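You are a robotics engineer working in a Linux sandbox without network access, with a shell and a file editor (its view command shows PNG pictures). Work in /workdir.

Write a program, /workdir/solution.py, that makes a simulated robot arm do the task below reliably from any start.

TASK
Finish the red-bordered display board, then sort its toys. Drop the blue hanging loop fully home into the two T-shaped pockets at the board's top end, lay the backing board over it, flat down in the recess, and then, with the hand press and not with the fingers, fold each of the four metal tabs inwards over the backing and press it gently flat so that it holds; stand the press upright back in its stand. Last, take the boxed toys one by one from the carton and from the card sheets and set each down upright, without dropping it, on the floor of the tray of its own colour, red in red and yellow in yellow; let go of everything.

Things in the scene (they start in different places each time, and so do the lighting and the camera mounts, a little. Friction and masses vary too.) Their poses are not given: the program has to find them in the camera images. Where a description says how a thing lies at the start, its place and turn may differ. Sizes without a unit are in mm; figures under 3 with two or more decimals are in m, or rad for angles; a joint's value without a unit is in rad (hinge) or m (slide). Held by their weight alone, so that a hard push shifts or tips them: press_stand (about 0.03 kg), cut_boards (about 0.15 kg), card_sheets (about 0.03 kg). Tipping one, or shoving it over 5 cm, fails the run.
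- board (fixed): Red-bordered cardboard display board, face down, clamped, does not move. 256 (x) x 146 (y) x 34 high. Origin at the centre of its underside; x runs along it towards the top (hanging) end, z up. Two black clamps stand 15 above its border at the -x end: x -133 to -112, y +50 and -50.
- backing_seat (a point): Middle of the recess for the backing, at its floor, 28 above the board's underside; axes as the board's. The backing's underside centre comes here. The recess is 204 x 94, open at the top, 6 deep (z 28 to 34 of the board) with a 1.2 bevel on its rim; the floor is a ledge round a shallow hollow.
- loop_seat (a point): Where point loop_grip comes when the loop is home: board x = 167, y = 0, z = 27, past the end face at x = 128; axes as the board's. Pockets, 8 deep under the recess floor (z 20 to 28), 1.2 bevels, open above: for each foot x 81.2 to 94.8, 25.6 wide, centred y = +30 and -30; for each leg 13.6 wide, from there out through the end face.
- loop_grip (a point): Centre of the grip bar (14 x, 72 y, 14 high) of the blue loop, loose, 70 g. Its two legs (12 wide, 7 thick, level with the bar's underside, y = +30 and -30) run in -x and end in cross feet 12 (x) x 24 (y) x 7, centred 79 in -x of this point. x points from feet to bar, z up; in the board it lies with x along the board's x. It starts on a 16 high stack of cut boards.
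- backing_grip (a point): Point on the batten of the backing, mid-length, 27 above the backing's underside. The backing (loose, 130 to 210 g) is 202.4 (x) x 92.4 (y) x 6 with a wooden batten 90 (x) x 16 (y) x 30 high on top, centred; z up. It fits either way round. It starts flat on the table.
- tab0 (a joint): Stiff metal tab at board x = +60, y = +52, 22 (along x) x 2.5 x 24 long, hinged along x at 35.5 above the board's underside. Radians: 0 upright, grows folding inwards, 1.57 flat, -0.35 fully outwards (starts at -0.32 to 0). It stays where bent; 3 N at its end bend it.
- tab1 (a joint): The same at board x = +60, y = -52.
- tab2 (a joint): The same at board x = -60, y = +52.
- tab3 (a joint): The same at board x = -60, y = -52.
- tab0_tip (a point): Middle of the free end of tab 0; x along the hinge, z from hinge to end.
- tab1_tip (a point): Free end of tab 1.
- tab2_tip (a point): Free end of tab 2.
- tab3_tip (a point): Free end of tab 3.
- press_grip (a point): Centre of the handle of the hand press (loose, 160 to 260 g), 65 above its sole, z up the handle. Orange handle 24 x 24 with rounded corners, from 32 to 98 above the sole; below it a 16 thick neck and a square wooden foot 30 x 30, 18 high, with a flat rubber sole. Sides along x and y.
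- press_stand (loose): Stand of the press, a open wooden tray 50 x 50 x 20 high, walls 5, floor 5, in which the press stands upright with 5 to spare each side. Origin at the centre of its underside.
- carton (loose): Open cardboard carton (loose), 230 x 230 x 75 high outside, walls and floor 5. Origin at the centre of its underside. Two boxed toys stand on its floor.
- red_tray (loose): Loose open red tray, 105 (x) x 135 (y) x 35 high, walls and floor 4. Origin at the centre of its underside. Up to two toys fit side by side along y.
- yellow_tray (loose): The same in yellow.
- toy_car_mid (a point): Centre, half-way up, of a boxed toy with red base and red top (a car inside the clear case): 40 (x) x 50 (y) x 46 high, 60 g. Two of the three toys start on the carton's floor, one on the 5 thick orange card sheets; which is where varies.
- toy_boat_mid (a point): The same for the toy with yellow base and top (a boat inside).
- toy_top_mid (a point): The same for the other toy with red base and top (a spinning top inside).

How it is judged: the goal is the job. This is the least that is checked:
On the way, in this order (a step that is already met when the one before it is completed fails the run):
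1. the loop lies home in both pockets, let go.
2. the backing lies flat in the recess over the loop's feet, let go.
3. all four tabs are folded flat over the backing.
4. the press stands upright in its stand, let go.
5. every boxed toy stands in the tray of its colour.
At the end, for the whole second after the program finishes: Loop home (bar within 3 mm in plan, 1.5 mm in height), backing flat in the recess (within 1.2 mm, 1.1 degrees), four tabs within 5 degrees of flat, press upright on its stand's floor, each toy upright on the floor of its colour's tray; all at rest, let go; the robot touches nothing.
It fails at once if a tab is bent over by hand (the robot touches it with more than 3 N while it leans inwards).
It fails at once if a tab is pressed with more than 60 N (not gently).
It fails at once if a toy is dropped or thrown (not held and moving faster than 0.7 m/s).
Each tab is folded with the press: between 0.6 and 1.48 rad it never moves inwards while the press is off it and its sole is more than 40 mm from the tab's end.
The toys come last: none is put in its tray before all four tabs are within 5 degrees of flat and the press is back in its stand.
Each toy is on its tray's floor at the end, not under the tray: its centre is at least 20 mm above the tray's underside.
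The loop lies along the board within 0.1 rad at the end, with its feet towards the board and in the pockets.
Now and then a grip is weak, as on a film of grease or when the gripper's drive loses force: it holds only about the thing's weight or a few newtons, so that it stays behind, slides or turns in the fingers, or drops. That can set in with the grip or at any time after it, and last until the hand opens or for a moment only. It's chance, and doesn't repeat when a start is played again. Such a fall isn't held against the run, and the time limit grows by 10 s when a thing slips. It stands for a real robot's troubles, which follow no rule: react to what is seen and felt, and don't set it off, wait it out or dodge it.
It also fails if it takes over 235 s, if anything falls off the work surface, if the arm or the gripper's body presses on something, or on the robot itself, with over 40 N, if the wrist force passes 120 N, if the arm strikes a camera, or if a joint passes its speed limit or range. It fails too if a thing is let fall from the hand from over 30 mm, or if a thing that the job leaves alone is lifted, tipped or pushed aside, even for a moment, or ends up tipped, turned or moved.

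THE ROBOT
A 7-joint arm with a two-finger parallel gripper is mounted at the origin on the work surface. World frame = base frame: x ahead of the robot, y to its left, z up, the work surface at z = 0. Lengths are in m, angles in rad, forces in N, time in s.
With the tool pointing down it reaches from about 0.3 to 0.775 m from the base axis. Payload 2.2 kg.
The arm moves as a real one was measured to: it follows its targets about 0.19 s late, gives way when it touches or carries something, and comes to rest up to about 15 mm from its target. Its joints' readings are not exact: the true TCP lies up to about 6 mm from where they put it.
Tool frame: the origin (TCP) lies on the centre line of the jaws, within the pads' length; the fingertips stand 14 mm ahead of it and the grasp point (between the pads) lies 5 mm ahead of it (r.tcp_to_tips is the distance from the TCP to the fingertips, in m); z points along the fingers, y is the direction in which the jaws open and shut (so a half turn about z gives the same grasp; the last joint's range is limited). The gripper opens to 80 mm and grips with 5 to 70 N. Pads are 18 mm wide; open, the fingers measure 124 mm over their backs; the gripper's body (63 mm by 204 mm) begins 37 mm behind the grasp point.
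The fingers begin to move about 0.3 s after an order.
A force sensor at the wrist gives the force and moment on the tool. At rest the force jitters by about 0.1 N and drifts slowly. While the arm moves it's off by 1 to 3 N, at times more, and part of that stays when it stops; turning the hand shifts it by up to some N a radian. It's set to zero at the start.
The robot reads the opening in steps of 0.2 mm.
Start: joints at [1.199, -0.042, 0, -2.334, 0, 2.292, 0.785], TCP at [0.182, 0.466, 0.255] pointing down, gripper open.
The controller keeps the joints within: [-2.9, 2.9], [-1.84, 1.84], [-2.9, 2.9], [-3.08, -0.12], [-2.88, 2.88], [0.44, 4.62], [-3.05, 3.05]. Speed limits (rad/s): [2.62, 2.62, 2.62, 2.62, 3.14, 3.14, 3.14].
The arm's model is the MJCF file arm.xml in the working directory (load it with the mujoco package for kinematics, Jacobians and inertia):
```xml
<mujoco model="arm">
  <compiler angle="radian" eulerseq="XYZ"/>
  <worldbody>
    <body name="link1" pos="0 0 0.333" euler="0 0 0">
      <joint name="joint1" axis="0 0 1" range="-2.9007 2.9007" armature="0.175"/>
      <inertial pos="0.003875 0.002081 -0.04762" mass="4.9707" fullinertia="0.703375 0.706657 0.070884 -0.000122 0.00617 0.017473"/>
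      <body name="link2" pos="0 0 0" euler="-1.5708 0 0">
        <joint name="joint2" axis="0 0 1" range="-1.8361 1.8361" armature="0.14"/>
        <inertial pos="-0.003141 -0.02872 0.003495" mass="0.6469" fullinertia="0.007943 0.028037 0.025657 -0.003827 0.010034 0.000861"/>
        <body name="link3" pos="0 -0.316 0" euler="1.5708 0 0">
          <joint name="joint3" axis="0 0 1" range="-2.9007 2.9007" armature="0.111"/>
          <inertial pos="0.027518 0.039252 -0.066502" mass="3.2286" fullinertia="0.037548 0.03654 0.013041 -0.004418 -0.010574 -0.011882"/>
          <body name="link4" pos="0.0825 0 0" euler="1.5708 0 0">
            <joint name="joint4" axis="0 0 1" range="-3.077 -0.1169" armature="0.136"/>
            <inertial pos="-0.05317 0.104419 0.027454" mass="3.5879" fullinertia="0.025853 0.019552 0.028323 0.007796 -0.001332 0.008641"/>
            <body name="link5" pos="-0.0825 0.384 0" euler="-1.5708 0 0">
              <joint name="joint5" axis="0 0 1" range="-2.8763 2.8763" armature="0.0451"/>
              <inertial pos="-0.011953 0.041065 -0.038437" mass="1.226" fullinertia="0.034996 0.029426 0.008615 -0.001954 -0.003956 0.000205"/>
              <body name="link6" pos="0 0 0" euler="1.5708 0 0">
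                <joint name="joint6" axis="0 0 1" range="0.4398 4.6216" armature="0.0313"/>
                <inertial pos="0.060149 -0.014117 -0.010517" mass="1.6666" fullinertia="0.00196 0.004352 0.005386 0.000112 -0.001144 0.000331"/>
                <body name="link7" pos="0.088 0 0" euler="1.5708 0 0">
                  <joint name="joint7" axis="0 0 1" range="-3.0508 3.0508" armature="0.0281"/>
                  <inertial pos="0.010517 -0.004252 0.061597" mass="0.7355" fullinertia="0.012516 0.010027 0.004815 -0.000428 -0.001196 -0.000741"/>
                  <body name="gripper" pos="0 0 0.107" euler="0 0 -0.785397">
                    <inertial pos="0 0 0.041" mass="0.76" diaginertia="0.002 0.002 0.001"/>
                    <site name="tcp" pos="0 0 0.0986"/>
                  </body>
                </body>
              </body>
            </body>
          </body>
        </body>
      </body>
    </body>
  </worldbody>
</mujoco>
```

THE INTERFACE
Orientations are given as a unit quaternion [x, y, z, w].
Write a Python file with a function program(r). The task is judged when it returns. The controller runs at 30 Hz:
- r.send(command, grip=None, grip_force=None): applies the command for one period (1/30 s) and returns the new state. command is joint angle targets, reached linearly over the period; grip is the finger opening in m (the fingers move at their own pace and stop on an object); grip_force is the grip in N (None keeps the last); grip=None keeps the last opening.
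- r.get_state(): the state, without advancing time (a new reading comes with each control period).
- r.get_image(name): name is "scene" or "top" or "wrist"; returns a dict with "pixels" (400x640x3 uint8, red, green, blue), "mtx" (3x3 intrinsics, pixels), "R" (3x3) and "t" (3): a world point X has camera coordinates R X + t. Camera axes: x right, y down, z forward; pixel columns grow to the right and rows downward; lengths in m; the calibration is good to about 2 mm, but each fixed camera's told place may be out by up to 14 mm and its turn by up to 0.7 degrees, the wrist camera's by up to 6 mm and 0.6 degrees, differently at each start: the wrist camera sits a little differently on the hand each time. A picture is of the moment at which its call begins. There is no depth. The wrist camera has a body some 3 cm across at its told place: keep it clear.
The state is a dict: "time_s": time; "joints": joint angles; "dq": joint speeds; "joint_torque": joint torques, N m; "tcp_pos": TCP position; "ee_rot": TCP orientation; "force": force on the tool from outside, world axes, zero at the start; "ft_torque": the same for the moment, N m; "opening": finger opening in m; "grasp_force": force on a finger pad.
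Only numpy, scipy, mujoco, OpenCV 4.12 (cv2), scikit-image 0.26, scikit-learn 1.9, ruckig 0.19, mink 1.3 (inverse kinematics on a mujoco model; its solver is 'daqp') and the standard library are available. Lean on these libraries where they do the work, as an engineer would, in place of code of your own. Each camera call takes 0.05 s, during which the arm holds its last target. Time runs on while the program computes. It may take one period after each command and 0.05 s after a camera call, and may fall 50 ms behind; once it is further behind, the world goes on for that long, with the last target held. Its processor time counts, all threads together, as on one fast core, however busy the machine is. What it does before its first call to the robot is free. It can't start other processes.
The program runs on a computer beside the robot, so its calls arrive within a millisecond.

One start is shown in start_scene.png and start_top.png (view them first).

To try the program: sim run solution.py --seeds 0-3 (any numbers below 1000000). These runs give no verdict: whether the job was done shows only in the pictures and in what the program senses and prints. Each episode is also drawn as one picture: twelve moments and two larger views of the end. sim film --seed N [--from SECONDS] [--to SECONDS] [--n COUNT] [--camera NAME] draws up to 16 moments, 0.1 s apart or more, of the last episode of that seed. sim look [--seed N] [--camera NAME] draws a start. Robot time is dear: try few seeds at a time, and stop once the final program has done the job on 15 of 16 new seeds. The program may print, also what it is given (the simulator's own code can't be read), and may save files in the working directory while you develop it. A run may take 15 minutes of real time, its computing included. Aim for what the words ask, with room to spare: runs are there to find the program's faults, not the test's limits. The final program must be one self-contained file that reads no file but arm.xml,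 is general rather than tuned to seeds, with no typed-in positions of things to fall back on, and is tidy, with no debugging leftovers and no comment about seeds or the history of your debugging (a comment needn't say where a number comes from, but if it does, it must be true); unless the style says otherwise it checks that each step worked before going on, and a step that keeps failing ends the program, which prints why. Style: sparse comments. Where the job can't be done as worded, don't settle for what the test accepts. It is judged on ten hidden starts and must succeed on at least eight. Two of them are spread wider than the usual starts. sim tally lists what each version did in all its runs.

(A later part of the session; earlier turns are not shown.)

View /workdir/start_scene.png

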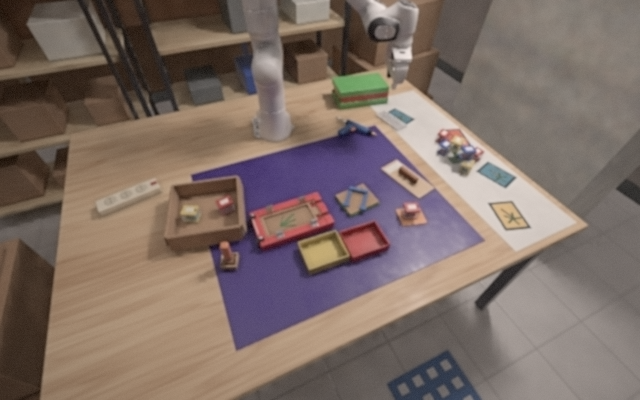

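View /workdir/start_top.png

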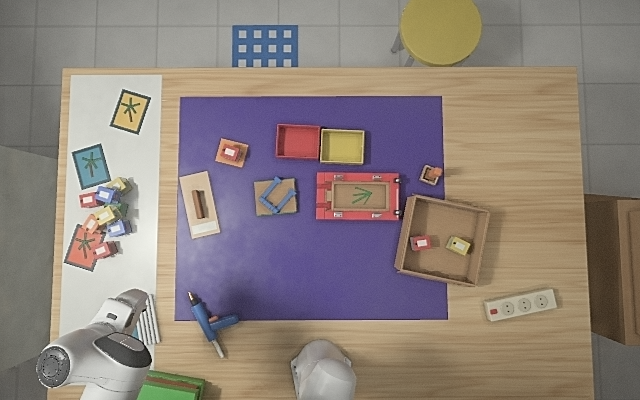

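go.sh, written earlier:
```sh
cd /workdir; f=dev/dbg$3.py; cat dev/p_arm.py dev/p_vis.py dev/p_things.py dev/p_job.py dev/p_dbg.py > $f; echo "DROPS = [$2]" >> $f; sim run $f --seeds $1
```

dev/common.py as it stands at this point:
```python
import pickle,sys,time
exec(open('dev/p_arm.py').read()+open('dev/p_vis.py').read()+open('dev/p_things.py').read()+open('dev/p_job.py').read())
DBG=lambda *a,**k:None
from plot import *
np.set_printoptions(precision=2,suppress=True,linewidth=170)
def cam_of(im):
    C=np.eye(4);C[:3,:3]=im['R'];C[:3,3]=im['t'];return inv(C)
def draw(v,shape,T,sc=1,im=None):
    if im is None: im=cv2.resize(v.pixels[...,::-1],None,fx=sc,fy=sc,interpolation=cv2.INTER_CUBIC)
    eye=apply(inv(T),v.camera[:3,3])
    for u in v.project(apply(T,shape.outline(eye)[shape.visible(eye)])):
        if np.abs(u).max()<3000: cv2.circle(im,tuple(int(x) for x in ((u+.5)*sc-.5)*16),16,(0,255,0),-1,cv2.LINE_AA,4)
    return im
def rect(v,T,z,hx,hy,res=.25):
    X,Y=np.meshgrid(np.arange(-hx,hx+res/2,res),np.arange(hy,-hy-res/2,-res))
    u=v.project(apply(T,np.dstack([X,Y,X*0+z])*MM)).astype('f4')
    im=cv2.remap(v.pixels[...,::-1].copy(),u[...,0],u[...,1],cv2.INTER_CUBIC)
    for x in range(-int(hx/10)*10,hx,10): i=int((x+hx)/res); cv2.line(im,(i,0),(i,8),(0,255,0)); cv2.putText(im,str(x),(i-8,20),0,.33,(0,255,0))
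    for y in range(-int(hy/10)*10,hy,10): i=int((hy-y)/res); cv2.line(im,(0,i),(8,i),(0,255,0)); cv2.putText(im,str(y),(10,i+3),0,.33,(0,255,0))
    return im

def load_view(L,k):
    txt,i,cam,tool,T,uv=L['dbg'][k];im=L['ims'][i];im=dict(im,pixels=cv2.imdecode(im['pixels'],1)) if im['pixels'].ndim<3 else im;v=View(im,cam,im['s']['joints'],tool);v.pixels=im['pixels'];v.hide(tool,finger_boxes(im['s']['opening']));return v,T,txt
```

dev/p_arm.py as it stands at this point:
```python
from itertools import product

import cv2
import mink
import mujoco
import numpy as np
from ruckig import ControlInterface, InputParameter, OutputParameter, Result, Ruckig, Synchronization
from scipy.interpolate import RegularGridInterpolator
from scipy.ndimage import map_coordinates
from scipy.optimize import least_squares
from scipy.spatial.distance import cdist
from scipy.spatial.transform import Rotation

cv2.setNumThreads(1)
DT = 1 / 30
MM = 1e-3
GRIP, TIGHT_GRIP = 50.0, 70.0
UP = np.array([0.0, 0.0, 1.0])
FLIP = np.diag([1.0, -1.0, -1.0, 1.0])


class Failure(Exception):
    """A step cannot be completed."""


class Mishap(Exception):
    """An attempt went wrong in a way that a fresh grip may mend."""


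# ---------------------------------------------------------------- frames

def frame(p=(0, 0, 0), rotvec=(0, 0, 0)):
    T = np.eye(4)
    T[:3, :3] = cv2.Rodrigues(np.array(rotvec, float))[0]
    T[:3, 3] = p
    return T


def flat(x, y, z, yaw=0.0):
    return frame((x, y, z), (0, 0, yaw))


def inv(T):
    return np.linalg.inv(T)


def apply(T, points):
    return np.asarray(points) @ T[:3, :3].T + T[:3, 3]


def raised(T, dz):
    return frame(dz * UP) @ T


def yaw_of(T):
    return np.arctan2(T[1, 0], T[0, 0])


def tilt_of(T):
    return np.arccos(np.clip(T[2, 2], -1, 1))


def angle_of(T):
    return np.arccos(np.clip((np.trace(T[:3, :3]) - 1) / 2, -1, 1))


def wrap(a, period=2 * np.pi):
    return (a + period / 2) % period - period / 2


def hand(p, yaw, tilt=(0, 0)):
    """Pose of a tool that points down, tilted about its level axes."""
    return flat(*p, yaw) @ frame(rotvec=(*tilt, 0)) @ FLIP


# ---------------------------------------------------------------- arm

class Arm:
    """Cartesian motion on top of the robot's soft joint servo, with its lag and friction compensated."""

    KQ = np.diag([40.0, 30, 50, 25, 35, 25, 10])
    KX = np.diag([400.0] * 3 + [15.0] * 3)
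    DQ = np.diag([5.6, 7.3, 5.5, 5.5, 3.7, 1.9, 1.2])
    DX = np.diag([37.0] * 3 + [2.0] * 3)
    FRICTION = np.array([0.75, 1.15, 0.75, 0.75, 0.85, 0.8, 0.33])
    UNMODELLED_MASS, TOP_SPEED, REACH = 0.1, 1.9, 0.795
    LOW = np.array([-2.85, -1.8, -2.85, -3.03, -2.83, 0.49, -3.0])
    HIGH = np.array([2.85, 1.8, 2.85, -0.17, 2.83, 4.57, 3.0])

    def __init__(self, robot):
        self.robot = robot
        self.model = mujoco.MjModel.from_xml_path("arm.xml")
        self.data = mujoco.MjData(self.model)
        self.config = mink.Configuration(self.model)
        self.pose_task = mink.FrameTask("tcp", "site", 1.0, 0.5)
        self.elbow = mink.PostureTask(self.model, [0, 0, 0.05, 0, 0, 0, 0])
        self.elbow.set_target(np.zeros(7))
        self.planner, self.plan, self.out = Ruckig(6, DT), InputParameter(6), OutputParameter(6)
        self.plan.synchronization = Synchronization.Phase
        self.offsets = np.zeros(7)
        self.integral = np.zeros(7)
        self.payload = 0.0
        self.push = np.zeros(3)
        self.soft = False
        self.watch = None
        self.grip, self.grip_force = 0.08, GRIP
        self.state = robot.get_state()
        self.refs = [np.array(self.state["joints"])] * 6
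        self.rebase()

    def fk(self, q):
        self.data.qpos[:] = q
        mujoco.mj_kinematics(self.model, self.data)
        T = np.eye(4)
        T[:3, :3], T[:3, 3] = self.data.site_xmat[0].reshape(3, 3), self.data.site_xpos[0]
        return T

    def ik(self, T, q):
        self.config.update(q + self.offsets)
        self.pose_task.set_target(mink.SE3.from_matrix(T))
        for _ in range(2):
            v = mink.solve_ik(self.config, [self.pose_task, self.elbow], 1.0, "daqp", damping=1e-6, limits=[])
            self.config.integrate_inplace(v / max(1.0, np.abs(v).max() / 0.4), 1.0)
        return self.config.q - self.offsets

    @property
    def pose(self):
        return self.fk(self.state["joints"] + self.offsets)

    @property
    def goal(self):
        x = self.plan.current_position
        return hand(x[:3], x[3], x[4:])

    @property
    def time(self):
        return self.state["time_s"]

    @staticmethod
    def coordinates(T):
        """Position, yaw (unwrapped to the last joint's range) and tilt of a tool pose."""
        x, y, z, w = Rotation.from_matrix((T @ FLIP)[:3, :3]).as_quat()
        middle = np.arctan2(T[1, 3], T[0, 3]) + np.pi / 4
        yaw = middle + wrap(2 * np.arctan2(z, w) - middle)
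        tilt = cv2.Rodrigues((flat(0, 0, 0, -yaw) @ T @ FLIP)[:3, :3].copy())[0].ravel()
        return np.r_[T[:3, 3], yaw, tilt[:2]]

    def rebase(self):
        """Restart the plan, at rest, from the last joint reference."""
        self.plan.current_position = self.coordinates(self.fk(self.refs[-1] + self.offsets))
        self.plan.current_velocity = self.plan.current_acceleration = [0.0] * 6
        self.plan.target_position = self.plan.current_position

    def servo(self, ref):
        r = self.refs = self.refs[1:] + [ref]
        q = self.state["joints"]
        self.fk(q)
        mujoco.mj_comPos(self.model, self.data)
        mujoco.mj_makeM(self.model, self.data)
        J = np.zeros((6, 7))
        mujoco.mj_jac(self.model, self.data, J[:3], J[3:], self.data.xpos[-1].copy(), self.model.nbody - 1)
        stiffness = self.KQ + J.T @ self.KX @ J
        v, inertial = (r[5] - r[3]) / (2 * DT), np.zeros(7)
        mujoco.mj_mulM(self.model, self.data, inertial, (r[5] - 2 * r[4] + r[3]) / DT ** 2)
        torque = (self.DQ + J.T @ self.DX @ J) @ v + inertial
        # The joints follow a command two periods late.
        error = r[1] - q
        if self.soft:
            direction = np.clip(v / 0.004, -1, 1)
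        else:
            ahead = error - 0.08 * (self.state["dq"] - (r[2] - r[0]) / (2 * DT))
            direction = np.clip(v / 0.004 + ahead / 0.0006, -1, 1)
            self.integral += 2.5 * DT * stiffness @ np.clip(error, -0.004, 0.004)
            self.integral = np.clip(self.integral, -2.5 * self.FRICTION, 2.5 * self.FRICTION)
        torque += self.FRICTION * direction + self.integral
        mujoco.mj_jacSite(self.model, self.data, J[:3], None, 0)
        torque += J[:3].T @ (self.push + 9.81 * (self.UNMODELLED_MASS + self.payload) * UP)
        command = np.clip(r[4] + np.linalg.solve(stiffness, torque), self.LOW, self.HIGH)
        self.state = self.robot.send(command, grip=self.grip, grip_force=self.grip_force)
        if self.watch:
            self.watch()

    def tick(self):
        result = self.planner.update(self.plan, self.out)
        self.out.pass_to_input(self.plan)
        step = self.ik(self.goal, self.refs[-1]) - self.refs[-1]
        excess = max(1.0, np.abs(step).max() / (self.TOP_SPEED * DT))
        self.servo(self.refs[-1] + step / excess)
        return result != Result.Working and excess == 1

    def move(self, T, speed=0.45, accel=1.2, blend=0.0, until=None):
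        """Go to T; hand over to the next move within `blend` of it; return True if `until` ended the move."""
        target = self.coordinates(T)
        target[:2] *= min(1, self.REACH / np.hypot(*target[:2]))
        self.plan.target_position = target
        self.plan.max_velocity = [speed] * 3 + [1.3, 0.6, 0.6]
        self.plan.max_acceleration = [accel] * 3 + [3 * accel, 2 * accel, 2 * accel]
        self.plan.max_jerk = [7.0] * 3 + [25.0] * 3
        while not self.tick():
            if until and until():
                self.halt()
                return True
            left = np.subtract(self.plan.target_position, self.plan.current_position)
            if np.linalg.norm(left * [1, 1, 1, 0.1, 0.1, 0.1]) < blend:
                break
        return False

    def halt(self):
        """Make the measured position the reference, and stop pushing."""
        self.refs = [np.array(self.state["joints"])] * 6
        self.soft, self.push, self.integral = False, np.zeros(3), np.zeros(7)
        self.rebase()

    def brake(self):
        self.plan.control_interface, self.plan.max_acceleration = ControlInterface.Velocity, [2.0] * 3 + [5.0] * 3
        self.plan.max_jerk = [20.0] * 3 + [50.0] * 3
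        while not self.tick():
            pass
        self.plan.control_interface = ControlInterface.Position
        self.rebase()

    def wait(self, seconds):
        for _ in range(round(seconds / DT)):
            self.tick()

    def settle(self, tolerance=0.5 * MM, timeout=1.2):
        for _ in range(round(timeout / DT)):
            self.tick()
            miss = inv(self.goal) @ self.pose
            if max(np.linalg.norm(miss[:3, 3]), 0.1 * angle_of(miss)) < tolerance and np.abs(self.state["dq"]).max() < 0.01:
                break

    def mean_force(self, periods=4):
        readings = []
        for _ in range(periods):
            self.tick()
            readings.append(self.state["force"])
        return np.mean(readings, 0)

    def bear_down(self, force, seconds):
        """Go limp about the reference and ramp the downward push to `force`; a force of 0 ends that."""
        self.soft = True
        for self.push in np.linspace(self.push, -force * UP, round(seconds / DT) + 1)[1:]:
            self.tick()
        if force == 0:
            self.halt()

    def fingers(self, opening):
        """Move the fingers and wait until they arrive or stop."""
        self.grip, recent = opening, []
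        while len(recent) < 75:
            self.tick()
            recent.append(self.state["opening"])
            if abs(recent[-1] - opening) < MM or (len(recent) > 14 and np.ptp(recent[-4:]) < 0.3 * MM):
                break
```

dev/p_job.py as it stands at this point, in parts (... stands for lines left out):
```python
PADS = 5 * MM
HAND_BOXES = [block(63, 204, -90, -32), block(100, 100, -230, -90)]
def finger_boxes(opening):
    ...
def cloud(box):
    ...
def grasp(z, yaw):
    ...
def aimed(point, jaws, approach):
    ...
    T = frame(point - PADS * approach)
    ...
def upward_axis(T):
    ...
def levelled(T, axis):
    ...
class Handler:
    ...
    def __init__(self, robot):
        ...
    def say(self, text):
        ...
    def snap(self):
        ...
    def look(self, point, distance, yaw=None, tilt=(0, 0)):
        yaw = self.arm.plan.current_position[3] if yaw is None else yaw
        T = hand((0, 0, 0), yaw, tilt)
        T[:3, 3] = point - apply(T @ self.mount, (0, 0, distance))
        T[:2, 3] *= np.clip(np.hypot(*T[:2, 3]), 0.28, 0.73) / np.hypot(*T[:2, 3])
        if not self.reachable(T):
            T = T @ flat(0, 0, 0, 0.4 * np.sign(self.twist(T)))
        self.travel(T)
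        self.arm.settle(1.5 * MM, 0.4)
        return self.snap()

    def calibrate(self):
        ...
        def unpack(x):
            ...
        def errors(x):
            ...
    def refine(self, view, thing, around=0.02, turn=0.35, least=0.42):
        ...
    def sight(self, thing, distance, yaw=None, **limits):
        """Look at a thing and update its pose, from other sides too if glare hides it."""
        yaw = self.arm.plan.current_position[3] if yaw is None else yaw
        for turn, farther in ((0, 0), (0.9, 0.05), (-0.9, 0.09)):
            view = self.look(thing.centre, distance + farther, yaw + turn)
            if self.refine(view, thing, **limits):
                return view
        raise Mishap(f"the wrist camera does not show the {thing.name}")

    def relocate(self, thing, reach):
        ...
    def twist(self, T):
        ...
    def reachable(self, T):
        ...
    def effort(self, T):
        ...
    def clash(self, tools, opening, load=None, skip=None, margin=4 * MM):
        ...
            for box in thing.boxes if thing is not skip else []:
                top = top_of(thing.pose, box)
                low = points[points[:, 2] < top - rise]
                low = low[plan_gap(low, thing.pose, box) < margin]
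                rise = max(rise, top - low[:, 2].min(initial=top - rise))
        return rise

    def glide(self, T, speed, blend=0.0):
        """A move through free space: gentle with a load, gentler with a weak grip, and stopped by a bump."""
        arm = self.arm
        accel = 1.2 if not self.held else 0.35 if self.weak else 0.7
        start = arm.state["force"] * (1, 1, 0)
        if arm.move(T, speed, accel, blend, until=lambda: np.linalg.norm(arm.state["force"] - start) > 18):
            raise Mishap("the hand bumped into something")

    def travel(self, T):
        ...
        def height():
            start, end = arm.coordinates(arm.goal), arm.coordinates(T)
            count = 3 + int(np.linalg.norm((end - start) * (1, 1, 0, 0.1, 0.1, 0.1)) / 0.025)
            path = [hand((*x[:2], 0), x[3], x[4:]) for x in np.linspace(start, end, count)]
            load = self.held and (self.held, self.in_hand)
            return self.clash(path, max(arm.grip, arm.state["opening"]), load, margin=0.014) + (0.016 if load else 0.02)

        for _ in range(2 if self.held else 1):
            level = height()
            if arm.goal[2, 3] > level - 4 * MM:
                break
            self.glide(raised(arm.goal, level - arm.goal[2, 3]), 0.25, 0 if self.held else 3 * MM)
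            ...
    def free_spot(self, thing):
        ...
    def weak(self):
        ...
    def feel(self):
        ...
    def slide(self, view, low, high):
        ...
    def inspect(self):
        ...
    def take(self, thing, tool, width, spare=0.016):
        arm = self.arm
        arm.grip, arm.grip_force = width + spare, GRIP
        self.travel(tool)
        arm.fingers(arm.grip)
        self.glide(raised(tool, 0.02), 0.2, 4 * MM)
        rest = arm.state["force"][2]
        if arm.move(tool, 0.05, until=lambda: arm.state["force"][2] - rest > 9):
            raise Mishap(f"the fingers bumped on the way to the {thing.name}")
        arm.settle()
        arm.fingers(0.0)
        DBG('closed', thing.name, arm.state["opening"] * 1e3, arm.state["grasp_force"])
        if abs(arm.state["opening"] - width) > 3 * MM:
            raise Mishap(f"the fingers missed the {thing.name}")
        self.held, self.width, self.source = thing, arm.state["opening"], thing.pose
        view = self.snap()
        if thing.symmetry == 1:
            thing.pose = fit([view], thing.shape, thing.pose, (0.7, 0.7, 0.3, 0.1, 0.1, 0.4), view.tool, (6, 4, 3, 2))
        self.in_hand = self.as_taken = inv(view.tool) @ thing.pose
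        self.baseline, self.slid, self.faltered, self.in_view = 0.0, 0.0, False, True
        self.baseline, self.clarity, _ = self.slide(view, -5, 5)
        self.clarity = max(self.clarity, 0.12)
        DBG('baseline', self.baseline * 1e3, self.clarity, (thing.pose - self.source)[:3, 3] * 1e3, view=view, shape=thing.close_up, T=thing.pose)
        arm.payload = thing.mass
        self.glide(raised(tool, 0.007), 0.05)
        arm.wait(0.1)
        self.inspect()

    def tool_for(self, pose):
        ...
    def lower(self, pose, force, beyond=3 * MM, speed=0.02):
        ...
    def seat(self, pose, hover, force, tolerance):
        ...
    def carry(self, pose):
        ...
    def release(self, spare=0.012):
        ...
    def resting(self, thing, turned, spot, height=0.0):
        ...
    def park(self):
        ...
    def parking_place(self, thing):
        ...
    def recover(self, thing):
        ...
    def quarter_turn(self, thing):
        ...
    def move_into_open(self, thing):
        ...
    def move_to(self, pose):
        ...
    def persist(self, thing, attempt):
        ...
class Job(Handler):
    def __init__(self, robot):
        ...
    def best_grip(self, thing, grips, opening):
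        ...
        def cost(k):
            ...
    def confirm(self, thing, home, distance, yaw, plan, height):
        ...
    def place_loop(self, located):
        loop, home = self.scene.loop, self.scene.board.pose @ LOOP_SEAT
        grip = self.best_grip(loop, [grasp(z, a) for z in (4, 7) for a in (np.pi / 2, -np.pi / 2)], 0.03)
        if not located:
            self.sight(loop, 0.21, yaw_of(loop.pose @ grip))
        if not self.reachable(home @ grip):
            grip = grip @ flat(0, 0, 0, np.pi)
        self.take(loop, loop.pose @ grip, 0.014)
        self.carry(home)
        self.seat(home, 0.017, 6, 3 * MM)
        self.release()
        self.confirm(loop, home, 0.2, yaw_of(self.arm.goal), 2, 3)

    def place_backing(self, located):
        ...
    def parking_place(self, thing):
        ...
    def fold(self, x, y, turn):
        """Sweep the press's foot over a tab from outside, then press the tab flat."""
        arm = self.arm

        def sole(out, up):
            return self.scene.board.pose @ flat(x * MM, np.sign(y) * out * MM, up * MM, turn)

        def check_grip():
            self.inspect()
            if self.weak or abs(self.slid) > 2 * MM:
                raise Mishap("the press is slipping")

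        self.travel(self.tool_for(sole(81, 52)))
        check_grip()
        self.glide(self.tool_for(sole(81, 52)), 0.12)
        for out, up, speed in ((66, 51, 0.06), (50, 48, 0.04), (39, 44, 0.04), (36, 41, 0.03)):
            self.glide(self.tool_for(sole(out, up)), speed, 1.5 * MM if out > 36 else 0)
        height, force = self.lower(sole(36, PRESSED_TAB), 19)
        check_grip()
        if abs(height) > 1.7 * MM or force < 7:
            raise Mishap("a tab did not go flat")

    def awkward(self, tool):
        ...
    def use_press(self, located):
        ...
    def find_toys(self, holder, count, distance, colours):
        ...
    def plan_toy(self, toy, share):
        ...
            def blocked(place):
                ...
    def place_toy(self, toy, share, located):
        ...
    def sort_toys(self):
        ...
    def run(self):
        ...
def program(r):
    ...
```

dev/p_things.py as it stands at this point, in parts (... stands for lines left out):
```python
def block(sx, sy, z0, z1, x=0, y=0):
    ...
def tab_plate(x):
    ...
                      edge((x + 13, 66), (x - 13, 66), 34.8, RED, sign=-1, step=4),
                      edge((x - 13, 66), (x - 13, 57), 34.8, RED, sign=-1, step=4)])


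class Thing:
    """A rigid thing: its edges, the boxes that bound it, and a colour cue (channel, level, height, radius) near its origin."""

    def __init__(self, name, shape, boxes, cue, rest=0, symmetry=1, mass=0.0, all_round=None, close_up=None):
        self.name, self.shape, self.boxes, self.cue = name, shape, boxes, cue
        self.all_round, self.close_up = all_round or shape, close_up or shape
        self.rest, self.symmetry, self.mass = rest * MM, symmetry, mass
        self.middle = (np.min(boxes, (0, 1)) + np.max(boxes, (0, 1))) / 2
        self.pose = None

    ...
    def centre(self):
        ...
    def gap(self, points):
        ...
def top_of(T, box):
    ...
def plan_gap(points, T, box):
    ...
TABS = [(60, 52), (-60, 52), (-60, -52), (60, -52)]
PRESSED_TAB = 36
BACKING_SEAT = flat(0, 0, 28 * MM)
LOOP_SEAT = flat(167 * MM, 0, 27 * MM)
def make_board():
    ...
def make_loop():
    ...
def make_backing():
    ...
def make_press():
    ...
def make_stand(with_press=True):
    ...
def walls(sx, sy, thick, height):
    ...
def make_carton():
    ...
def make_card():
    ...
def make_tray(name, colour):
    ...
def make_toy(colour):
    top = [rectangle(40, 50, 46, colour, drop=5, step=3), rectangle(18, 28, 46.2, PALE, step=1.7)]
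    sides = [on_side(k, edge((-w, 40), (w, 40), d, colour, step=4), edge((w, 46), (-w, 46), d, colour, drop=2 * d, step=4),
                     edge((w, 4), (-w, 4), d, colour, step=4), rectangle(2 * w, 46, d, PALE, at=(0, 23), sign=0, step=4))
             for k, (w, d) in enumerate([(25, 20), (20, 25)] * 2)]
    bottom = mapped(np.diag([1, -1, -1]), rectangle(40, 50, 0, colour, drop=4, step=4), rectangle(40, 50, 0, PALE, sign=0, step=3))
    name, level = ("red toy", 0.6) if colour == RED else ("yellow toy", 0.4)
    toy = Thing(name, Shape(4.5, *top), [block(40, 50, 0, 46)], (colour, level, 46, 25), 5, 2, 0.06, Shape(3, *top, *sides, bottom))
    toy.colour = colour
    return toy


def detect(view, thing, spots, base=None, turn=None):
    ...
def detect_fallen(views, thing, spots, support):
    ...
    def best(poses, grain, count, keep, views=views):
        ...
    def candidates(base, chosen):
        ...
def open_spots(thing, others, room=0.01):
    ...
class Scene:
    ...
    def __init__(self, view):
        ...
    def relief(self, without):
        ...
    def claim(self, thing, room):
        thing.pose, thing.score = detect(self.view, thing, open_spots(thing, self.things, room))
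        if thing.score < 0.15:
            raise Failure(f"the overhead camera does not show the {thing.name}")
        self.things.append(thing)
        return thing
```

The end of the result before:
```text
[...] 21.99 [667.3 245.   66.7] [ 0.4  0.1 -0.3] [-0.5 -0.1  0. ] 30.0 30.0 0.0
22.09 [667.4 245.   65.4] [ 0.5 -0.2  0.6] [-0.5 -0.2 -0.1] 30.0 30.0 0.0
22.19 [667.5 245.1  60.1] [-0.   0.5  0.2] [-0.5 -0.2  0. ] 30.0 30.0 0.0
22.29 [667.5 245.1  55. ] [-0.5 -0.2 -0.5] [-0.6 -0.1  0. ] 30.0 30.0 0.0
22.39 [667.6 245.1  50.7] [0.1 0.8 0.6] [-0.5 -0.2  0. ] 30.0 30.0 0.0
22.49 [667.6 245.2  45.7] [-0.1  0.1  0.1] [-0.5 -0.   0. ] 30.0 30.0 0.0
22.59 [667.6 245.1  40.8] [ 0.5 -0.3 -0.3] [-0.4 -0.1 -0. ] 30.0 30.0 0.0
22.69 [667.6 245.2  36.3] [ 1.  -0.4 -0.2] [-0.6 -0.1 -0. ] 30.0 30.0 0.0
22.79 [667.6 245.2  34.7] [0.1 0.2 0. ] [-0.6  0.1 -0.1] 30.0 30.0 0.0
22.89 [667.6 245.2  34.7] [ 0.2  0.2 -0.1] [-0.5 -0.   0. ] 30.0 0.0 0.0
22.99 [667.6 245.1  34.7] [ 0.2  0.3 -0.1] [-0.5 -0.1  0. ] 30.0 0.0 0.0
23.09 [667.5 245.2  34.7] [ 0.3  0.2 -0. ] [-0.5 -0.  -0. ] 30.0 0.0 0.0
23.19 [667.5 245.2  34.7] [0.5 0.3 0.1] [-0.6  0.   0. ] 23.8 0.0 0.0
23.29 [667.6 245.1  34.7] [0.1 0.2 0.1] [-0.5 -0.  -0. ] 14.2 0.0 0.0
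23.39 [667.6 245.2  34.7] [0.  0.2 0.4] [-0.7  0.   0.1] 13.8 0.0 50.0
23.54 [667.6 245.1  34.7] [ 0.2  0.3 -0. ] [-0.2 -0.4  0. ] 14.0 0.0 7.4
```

```bash
cd /workdir; cat > dev/t2.py <<'E'
import pickle,sys,numpy as np,mujoco
np.set_printoptions(precision=1,suppress=True,linewidth=160)
m=mujoco.MjModel.from_xml_path('arm.xml');d=mujoco.MjData(m)
def fk(q): d.qpos[:]=q;mujoco.mj_kinematics(m,d);return d.site_xpos[0].copy()
L=pickle.load(open(f'data/run_{sys.argv[1]}.pkl','rb'));a,b=float(sys.argv[2]),float(sys.argv[3])
for c,s,k in L['log']:
    if a<=s['time_s']<=b: print('%.3f'%s['time_s'],np.array(s['tcp_pos'])*1e3,fk(c)*1e3,(c-s['joints'])*1e3)
E
python dev/t2.py c167 12.75 13.9
```

```text
12.775 [666.  246.9  67. ] [670.2 248.9  60.9] [ 6.6 23.  -6.  23.3 -4.7  5.4 12.8]
12.808 [666.  246.9  66.9] [671.9 249.3  56.9] [ 5.9 30.5 -5.3 22.4 -7.5 25.8 14. ]
12.842 [666.1 246.9  66.8] [672.5 248.8  51.9] [ 5.3 41.4 -5.3 28.1 -9.7 30.3 15.6]
12.875 [666.1 247.   66.6] [672.5 249.6  47.4] [ 6.7 51.1 -6.  33.5 -8.1 34.6 15. ]
12.908 [666.2 246.9  66.1] [673.  249.   46.6] [  5.5  52.2  -5.2  34.4 -12.3  35.3  15.3]
12.942 [666.2 247.   65.2] [673.  249.4  46.9] [ 6.9 49.7 -6.8 33.2 -7.  34.5 14.3]
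12.975 [666.3 247.   63.7] [672.7 250.   48. ] [ 6.4 44.2 -5.5 30.3 -5.8 32.4 13.8]
13.008 [666.4 247.1  61.9] [673.2 250.   49.6] [ 6.5 37.9 -5.8 28.9 -6.4 28.4  7.8]
13.042 [666.4 247.1  59.9] [675.5 253.4  48. ] [ 16.5  46.2 -13.9  45.4   1.8  22.2 -10.4]
13.075 [666.5 247.1  57.8] [676.1 256.3  44. ] [ 19.   68.8 -12.7  90.9   0.2 -31.  -14.5]
13.108 [666.6 247.2  56.2] [679.9 259.1  38.4] [ 22.9  90.6 -15.6 120.6   1.9 -38.1 -23. ]
13.142 [666.9 247.5  54.7] [681.4 260.2  36.1] [ 20.2  97.4 -12.2 131.5   2.8 -42.7 -31.2]
13.175 [667.8 248.3  53.4] [681.4 260.9  37.7] [ 19.6  89.9 -12.9 126.4  15.7 -46.4 -41.2]
13.208 [669.1 249.6  52.1] [681.1 257.4  38.2] [ 16.1  77.3 -11.4 108.8 -11.2 -43.8 -29.9]
13.242 [670.7 251.1  50.6] [677.9 255.5  38.7] [ 13.8  56.8 -12.6  76.6   0.8 -35.4 -30.9]
13.275 [672.2 252.6  49. ] [676.6 252.5  37.9] [  8.5  29.2 -11.2  18.1  -3.7  24.3 -20.4]
13.308 [673.4 253.9  47.4] [666.5 245.6  37.6] [ -8.4 -11.5   2.  -54.3 -11.   50.9  17.7]
13.342 [674.3 254.5  46.8] [659.9 242.9  42.1] [  -9.1  -44.6    2.1 -101.6  -11.5   62.6   29.5]
13.375 [674.8 254.5  47.1] [661.1 246.2  33. ] [-17.3 -21.2  14.3 -86.4  -7.9  73.1  35.9]
13.408 [674.8 254.1  46.9] [657.4 244.1  36.9] [ -12.2  -39.9    8.3 -109.    -6.8   74.3   40.6]
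13.442 [674.5 253.8  46.8] [658.  246.6  36.6] [-11.2 -33.8   9.  -98.   11.7  69.3  32.8]
13.475 [674.3 253.4  46.9] [665.  248.   31.6] [ -1.3  -2.9  -1.7 -55.    3.6  58.6  33. ]
13.508 [674. 253.  47.] [667.7 248.7  31.4] [  5.2   8.3  -8.9 -33.6   7.5  46.2  24.2]
13.542 [673.4 252.5  47. ] [667.7 247.4  29.7] [  3.7  14.2  -8.  -26.3   1.8  40.6  18.9]
13.575 [673.4 252.2  47. ] [666.9 244.9  27.9] [  0.2  15.8  -7.5 -27.9   4.3  39.4 -14.4]
13.608 [673.4 252.2  47. ] [666.3 244.5  27.1] [ -0.1  15.9  -8.1 -29.7  11.3  39.9 -19.3]
13.642 [673.4 252.2  47. ] [666.4 243.6  26.7] [ -1.3  16.3  -6.8 -30.1  -1.5  40.2 -13.9]
13.675 [673.4 252.2  46.9] [666.1 243.9  26.4] [ -0.9  16.6  -7.8 -30.3   9.9  40.5 -19. ]
13.708 [673.4 252.1  46.9] [666.1 243.4  26. ] [ -1.3  16.8  -7.4 -30.6   4.2  40.9 -16.5]
13.742 [673.4 252.2  47. ] [665.9 243.4  25.7] [ -1.9  17.3  -7.  -30.9   7.3  41.2 -18.1]
13.775 [673.4 252.1  46.9] [665.9 243.   25.3] [ -1.6  17.5  -7.8 -31.3   7.   41.5 -18. ]
13.808 [673.4 252.1  47. ] [666.  242.7  25. ] [ -2.1  18.3  -7.5 -30.8   4.4  41.5 -17. ]
13.842 [673.4 252.1  46.9] [666.1 242.7  24.7] [ -2.1  19.6  -7.8 -29.3   7.4  41.2 -18.4]
13.875 [673.4 252.1  46.9] [666.2 242.6  24.5] [ -2.1  20.2  -8.1 -28.6   8.6  40.7 -19. ]
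```

```bash
cd /workdir; cat > dev/t3.py <<'E'
import numpy as np
from ruckig import *
rng=np.random.default_rng(0);DT=1/30
def run(blend,N=4000):
    worst=[]
    for _ in range(N):
        P,p,o=Ruckig(6,DT),InputParameter(6),OutputParameter(6);p.synchronization=Synchronization.Phase
        x=rng.normal(size=6)*[.3,.3,.1,1,0,0];p.current_position=x
        def move(t,speed,accel,b):
            p.target_position=t;p.max_velocity=[speed]*3+[1.3,.6,.6];p.max_acceleration=[accel]*3+[3*accel,2*accel,2*accel];p.max_jerk=[7.]*3+[25.]*3
            s=np.array(p.current_position);lo,hi=np.minimum(s,t),np.maximum(s,t);w=0
            while True:
                r=P.update(p,o);o.pass_to_input(p);c=np.array(p.current_position)
                w=max(w,np.max(np.maximum(lo-c,c-hi)*[1,1,1,.1,.1,.1]))
                if r!=Result.Working or np.linalg.norm((t-c)*[1,1,1,.1,.1,.1])<b:return w
        a=x+rng.normal(size=6)*[.1,.1,.1,1,.1,.1]*(rng.random(6)<.7)*10.**rng.integers(-6,1,6)
        w=move(a,.45,1.2,0)
        e=lambda:rng.normal(size=6)*10.**rng.integers(-17,-3)
        b=a+e()-[0,0,rng.uniform(.005,.08),0,0,0]
        w=max(w,move(b,.2,1.2,blend),move(b+e()-[0,0,.02,0,0,0],.05,1.2,0));worst.append(w)
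    worst=np.array(worst)*1e3;print(blend,worst.max(),(worst>.5).mean())
run(.004);run(0,30000)
E
python dev/t3.py
```

```text
0.004 7.74588223564221 0.34525
0 7.775410191982857 0.0028333333333333335
```

```bash
cd /workdir; python - <<'E'
import re
def sub(s,a,b,n=1):
    assert s.count(a)>=1,a
    if n==1: assert s.count(a)==1,a
    return s.replace(a,b)
s=open('dev/p_arm.py').read()
s=sub(s,"Result, Ruckig, Synchronization","Result, Ruckig")
s=sub(s,'''Ruckig(6, DT), InputParameter(6), OutputParameter(6)
        self.plan.synchronization = Synchronization.Phase
''','''Ruckig(1, DT), InputParameter(1), OutputParameter(1)
        self.plan.max_velocity = self.plan.max_acceleration = self.plan.max_jerk = [1.0]
        self.origin = self.direction = np.zeros(6)
''')
s=sub(s,'''    @property
    def goal(self):
        x = self.plan.current_position
        return hand(x[:3], x[3], x[4:])
''','''    @property
    def planned(self):
        return self.origin + self.direction * self.plan.current_position[0]

    @property
    def goal(self):
        x = self.planned
        return hand(x[:3], x[3], x[4:])

    @property
    def yaw(self):
        return self.planned[3]
''')
a=s.index('    def rebase(self):');b=s.index('    def servo(')
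s=s[:a]+'''    def line(self, start, end):
        """Plan a straight move, from rest, between two sets of coordinates."""
        length = np.linalg.norm(end - start)
        self.origin, self.direction = start, (end - start) / max(length, 1e-9)
        self.plan.current_position = self.plan.current_velocity = self.plan.current_acceleration = [0.0]
        self.plan.target_position = [length]

    def limit(self, linear, turn, tilt):
        """The limit along the line that keeps every coordinate within its own."""
        return [1 / max(np.max(np.abs(self.direction) / [linear, linear, linear, turn, tilt, tilt]), 0.01)]

    def rebase(self):
        """Restart the plan from the last joint reference."""
        here = self.coordinates(self.fk(self.refs[-1] + self.offsets))
        self.line(here, here)

'''+s[b:]
a=s.index('    def move(self');b=s.index('    def halt(')
s=s[:a]+'''    def move(self, T, speed=0.45, accel=1.2, until=None):
        """Go straight to T; returns True if `until` ended the move early."""
        target = self.coordinates(T)
        target[:2] *= min(1, self.REACH / np.hypot(*target[:2]))
        self.line(self.planned, target)
        self.plan.max_velocity = self.limit(speed, 1.3, 0.6)
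        self.plan.max_acceleration = self.limit(accel, 3 * accel, 2 * accel)
        self.plan.max_jerk = self.limit(7, 25, 25)
        while not self.tick():
            if until and until():
                self.halt()
                return True
        return False

'''+s[b:]
s=sub(s,'''        self.plan.control_interface, self.plan.max_acceleration = ControlInterface.Velocity, [2.0] * 3 + [5.0] * 3
        self.plan.max_jerk = [20.0] * 3 + [50.0] * 3
''','''        self.plan.control_interface = ControlInterface.Velocity
        self.plan.max_acceleration, self.plan.max_jerk = self.limit(2, 5, 5), self.limit(20, 50, 50)
''')
open('dev/p_arm.py','w').write(s)

s=open('dev/p_job.py').read()
s=sub(s,"self.arm.plan.current_position[3]","self.arm.yaw",0)
s=sub(s,"def glide(self, T, speed, blend=0.0):","def glide(self, T, speed):")
s=sub(s,"accel, blend, until=","accel, until=")
s=sub(s,", 0.25, 0 if self.held else 3 * MM)",", 0.25)")
s=sub(s,'''        self.glide(raised(tool, 0.02), 0.2, 4 * MM)
        rest = arm.state["force"][2]
        if arm.move(tool, 0.05, until=lambda: arm.state["force"][2] - rest > 9):
            raise Mishap(f"the fingers bumped on the way to the {thing.name}")
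        arm.settle()
''','''        self.glide(raised(tool, 0.02), 0.2)
        rest = arm.state["force"][2]
        if not arm.move(tool, 0.05, until=lambda: arm.state["force"][2] - rest > 9):
            arm.settle()
        if np.linalg.norm((arm.pose - tool)[:3, 3]) > 3 * MM:
            arm.halt()
            raise Mishap(f"the fingers bumped on the way to the {thing.name}")
''')
s=sub(s,", speed, 1.5 * MM if out > 36 else 0)",", speed)")
s=sub(s,"yaw_of(self.arm.goal), 2, 3)","yaw_of(self.arm.goal), 2.5, 3)")
open('dev/p_job.py','w').write(s)

s=open('dev/p_things.py').read()
s=sub(s,"        thing.pose, thing.score = detect(self.view, thing, open_spots(thing, self.things, room))\n        if thing.score < 0.15:","        thing.pose, thing.score = detect(self.view, thing, open_spots(thing, self.things, room))\n        if thing.score < 0.15:")
s=sub(s,"all_round=None, close_up=None):","all_round=None, close_up=None):")
s=sub(s,"        self.pose = None\n","        self.pose, self.score, self.colour = None, 0.0, cue and cue[0]\n")
s=sub(s,"    toy = Thing(name, Shape(4.5","    return Thing(name, Shape(4.5")
s=sub(s,"    toy.colour = colour\n    return toy\n","")
open('dev/p_things.py','w').write(s)
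E
grep -n "blend\|current_position" dev/p_*.py; sed -n 118,127p dev/p_job.py; bash dev/go.sh 20-23 ""
```

```text
dev/p_arm.py:133:        return self.origin + self.direction * self.plan.current_position[0]
dev/p_arm.py:161:        self.plan.current_position = self.plan.current_velocity = self.plan.current_acceleration = [0.0]

    def refine(self, view, thing, around=0.02, turn=0.35, least=0.42):
        """Update the pose of a thing that stands about where it is thought to; returns whether it was seen clearly."""
        spots = thing.pose[:2, 3] + grid(around, around, thing.shape.grain)
        pose = detect(view, thing, spots, flat(0, 0, thing.pose[2, 3], yaw_of(thing.pose)), turn)[0]
        pose = fit([view], thing.shape, pose, (5, 5, 0, 0, 0, 5))
        share = agreement(view, thing.shape, pose)
        DBG('refine', thing.name, share, (pose - thing.pose)[:3, 3] * 1e3, view=view, shape=thing.shape, T=pose)
        if share > least:
            thing.pose = pose
seed 20: ran (129.77 s, 2.87 s of it while the program computed)
  peaks (forces smoothed over 0.04 s; joint_speed as a share of its limit): {'wrist_N': 14.25, 'joint_speed': 0.55}
  printed:
     20.6 s: the loop is home
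     35.7 s: the backing lies in the recess
     42.9 s: the press is slipping
     85.5 s: the tabs are flat and the press is back in its stand
    102.1 s: a red toy stands in its tray
    114.5 s: a yellow toy stands in its tray
    128.0 s: a red toy stands in its tray
    128.4 s: done
    data/run_f766
seed 21: ran (117.09 s, 2.59 s of it while the program computed)
  peaks (forces smoothed over 0.04 s; joint_speed as a share of its limit): {'wrist_N': 14.6, 'joint_speed': 0.61}
  printed:
     21.6 s: the loop is home
     37.0 s: the backing lies in the recess
     72.3 s: the tabs are flat and the press is back in its stand
     88.7 s: a red toy stands in its tray
    100.6 s: a red toy stands in its tray
    115.3 s: a yellow toy stands in its tray
    115.7 s: done
    data/run_eb46
seed 22: ran (114.16 s, 2.38 s of it while the program computed)
  peaks (forces smoothed over 0.04 s; joint_speed as a share of its limit): {'wrist_N': 14.36, 'joint_speed': 0.6}
  printed:
     21.1 s: the loop is home
     36.2 s: the backing lies in the recess
     70.2 s: the tabs are flat and the press is back in its stand
     86.7 s: a red toy stands in its tray
     98.7 s: a yellow toy stands in its tray
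    112.4 s: a red toy stands in its tray
    112.8 s: done
    data/run_4ae9
seed 23: ran (114.86 s, 2.74 s of it while the program computed)
  peaks (forces smoothed over 0.04 s; joint_speed as a share of its limit): {'wrist_N': 14.29, 'joint_speed': 0.54}
  printed:
     21.3 s: the loop is home
     36.0 s: the backing lies in the recess
     70.2 s: the tabs are flat and the press is back in its stand
     87.2 s: a red toy stands in its tray
     99.1 s: a yellow toy stands in its tray
    113.1 s: a red toy stands in its tray
    113.4 s: done
    data/run_a5e9
seed 20 drawn, picture: /workdir/pics/film_35_20.png
seed 21 drawn, picture: /workdir/pics/film_35_21.png
seed 22 drawn, picture: /workdir/pics/film_35_22.png
seed 23 drawn, picture: /workdir/pics/film_35_23.png
4 run
```

View /workdir/pics/film_35_20.png

```bash
cd /workdir; cat data/run_f766.txt | sed -n 15,80p; grep -h "lower\|confirm" data/run_{eb46,4ae9,a5e9}.txt
```

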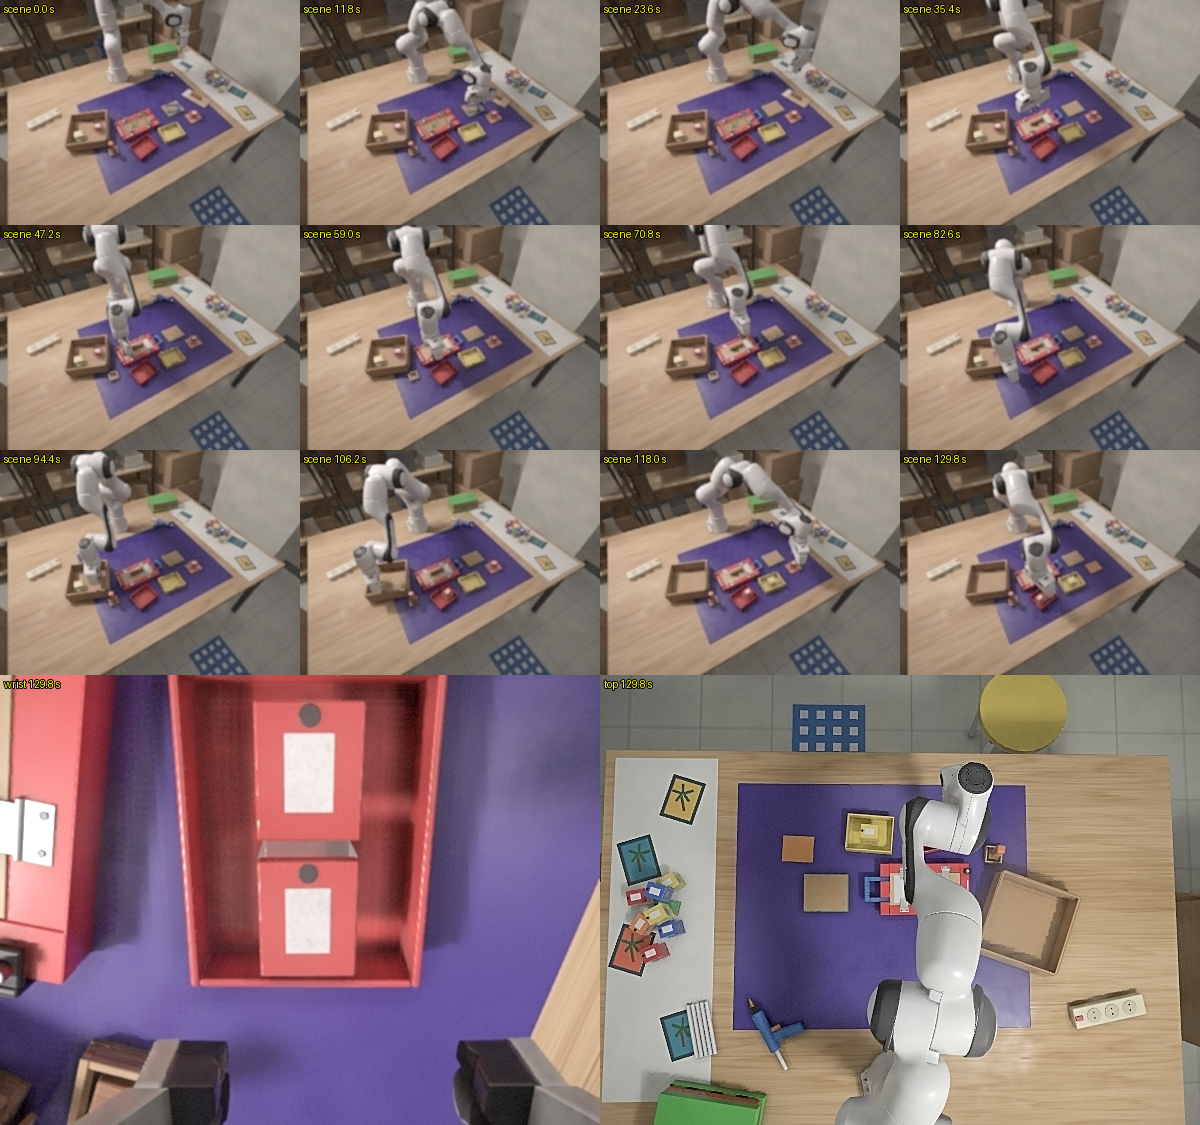

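```text
  27.1 inspect backing -0.064 0.922 1.000 49.998  #9
  28.0 inspect backing 0.263 0.749 0.983 49.998  #10
  30.4 inspect backing 0.131 0.883 0.990 49.999  #11
  31.2 inspect backing -0.023 0.900 0.985 49.998  #12
  32.6 lower [-0.12  0.68 -0.82] 6.533
  35.7 confirm backing 1.000 [ 0.45 -0.66 -0.71] 0.447 #13
  35.7 >> the backing lies in the recess
  37.2 refine stand 0.686 [-0.44  4.67  0.  ] #14
  39.7 closed press 23.500 49.528
  39.7 baseline 0.652 0.442 [0. 0. 0.] #15
  40.2 inspect press -0.072 0.919 0.956 49.536  #16
  41.0 inspect press -0.043 0.990 0.959 49.536  #17
  42.9 inspect press 3.530 0.977 -0.212 69.999 SLID #18
  42.9 >> the press is slipping
  46.3 lower [0.28 0.67 0.8 ] 1.185
  51.2 fallen [0.44 0.29]
  51.2 relocate press 0.445 [ 532.9  -172.16   29.93] [-0.03 -0.02  1.  ] #19
  51.2 relocate press 0.445 [ 532.9  -172.16   29.93] [-0.03 -0.02  1.  ] #20
  52.8 refine stand 1.000 [ 0.15 -0.02  0.  ] #21
  55.7 closed press 23.750 48.975
  55.7 baseline 3.062 0.424 [0. 0. 0.] #22
  56.2 inspect press 0.092 1.021 0.773 48.976  #23
  56.8 inspect press 0.190 1.091 0.765 48.976  #24
  58.8 inspect press 0.510 1.113 0.700 48.976  #25
  62.2 lower [-0.44 -0.45  0.26] 13.275
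  62.4 inspect press 0.050 1.022 0.786 48.978  #26
  63.1 inspect press 0.429 1.072 0.725 48.976  #27
  64.1 inspect press 0.734 1.068 0.665 48.976  #28
  67.6 lower [ 2.68 -0.02  0.2 ] 13.213
  67.8 inspect press 0.693 1.041 0.709 48.987  #29
  68.5 inspect press 0.389 1.060 0.743 48.978  #30
  69.5 inspect press 0.320 1.058 0.735 48.977  #31
  73.0 lower [ 3.19 -0.25  0.18] 14.205
  73.2 inspect press 0.543 1.016 0.752 48.990  #32
  73.9 inspect press 0.369 1.047 0.747 48.976  #33
  74.9 inspect press 0.445 1.058 0.647 48.976  #34
  78.4 lower [-0.04 -0.04  0.23] 13.878
  78.6 inspect press 0.412 1.035 0.715 48.975  #35
  79.3 inspect press 0.457 1.074 0.728 48.976  #36
  80.8 inspect press 0.614 1.162 0.716 48.976  #37
  81.7 inspect press 0.688 1.113 0.731 48.977  #38
  83.5 lower [ 0.63 -0.19  0.39] 2.256
  85.5 confirm stand 0.681 [0.31 0.37 0.87] 0.342 #39
  85.5 >> the tabs are flat and the press is back in its stand
  87.2 refine red tray 0.976 [-1.1   2.36  0.  ] #40
  88.3 refine yellow tray 1.000 [-1.19  0.09  0.  ] #41
  90.3 toys [('red toy', np.float64(0.94)), ('yellow toy', np.float64(0.81))]
  90.3 toys [('red toy', np.float64(0.27)), ('yellow toy', np.float64(0.81))]
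  90.3 refine carton 0.652 [1.85 5.29 0.  ] #42
  90.3 plan 0.282 0.040 0.043 [ 0. 29.] 0.000
  92.4 refine red toy 1.000 [0.03 0.14 0.  ] #43
  94.7 closed red toy 39.750 49.998
  94.7 baseline 1.773 0.310 [0. 0. 0.] #44
  95.2 inspect red toy -0.073 1.014 0.912 49.998  #45
  96.1 inspect red toy 0.051 1.061 0.920 49.997  #46
  97.6 inspect red toy 0.561 1.063 1.000 49.997  #47
  98.6 inspect red toy 0.248 1.108 1.000 49.997  #48
 100.0 lower [ 0.92 -0.21  0.49] 1.637
 102.1 confirm red toy 0.632 [ 0.25 -0.52 -0.08] 1.393 #49
 102.1 >> a red toy stands in its tray
 102.1 plan 0.059 0.040 0.043 [0. 0.] 0.000
 104.0 refine yellow toy 1.000 [0.29 0.46 0.  ] #50
 106.4 closed yellow toy 39.750 49.999
 106.4 baseline 1.846 0.263 [0. 0. 0.] #51
 106.9 inspect yellow toy 0.083 0.987 0.987 50.000  #52
 107.7 inspect yellow toy 0.094 0.991 0.995 50.000  #53
  19.5 lower [ 0.49 -0.61 -0.74] 2.325
  21.6 confirm loop 0.756 [ 0.37 -0.41 -1.01] 1.801 #6
  33.9 lower [-0.2   0.63 -0.86] 5.531
  37.0 confirm backing 0.868 [ 0.67  0.25 -0.74] 0.384 #13
  48.1 lower [-0.08 -0.28 -0.06] 13.516
  53.5 lower [-0.35  3.8  -0.06] 13.313
  58.9 lower [ 0.18  2.93 -0.08] 13.301
  64.3 lower [-0.66 -0.55 -0.03] 13.698
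  70.4 lower [0.26 0.69 0.01] 2.327
  72.3 confirm stand 0.611 [ 0.64 -0.16 -0.62] 0.684 #32
  86.7 lower [0.68 0.22 0.46] 1.760
  88.7 confirm red toy 0.588 [ 0.28  0.21 -0.4 ] 0.956 #42
  98.6 lower [0.54 0.25 0.07] 1.567
 100.6 confirm red toy 0.772 [ 0.67 -0.35 -1.47] 0.860 #50
 113.3 lower [ 0.73 -0.44  0.11] 1.242
 115.3 confirm yellow toy 0.588 [ 0.27 -0.07 -1.99] 0.785 #57
  19.1 lower [ 0.26 -0.97 -1.24] 2.343
  21.1 confirm loop 0.795 [ 0.96 -0.22 -1.25] 1.813 #6
  33.1 lower [-0.06  0.57 -0.96] 7.281
  36.2 confirm backing 0.882 [ 0.62  0.16 -0.77] 0.283 #13
  46.9 lower [-0.68  0.08 -0.21] 13.998
  52.2 lower [ 0.   -3.89 -0.26] 13.510
  57.6 lower [ 0.23 -4.56 -0.19] 12.972
  62.9 lower [-0.08  0.02 -0.26] 13.978
  68.2 lower [-0.33 -0.57 -0.06] 2.363
  70.2 confirm stand 0.667 [0.62 0.69 1.21] 0.522 #32
  84.6 lower [ 0.94 -0.1   0.68] 1.869
  86.7 confirm red toy 0.588 [-0.4   0.68 -1.26] 1.201 #42
  96.6 lower [0.83 0.17 0.19] 1.997
  98.7 confirm yellow toy 0.579 [ 0.4   0.63 -1.53] 0.570 #49
 110.4 lower [ 0.86 -0.13 -0.02] 1.574
 112.4 confirm red toy 0.711 [ 0.73  0.1  -0.52] 1.135 #56
  19.2 lower [ 0.34 -0.52 -1.4 ] 3.286
  21.3 confirm loop 0.821 [ 0.63 -0.49 -0.19] 1.586 #6
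  32.9 lower [ 0.08  0.6  -0.92] 6.897
  36.0 confirm backing 0.904 [ 0.74 -0.22 -0.65] 0.263 #13
  46.8 lower [-0.12 -0.4  -0.15] 13.816
  52.2 lower [-0.24 -5.04 -0.3 ] 12.735
  57.6 lower [ 0.44 -4.64 -0.31] 12.310
  63.0 lower [ 0.31 -0.24 -0.14] 13.658
  68.3 lower [-0.31 -0.61  0.  ] 2.236
  70.2 confirm stand 0.669 [0.59 0.01 0.51] 0.560 #32
  85.1 lower [0.89 0.01 0.54] 2.017
  87.2 confirm red toy 0.605 [ 0.17  0.17 -1.88] 0.817 #42
  97.0 lower [0.83 0.3  0.52] 1.761
  99.1 confirm yellow toy 0.588 [ 0.38  0.62 -1.2 ] 0.941 #49
 111.0 lower [ 0.82 -0.06 -0.05] 1.614
 113.1 confirm red toy 0.623 [ 0.29  0.48 -0.7 ] 0.517 #56
```

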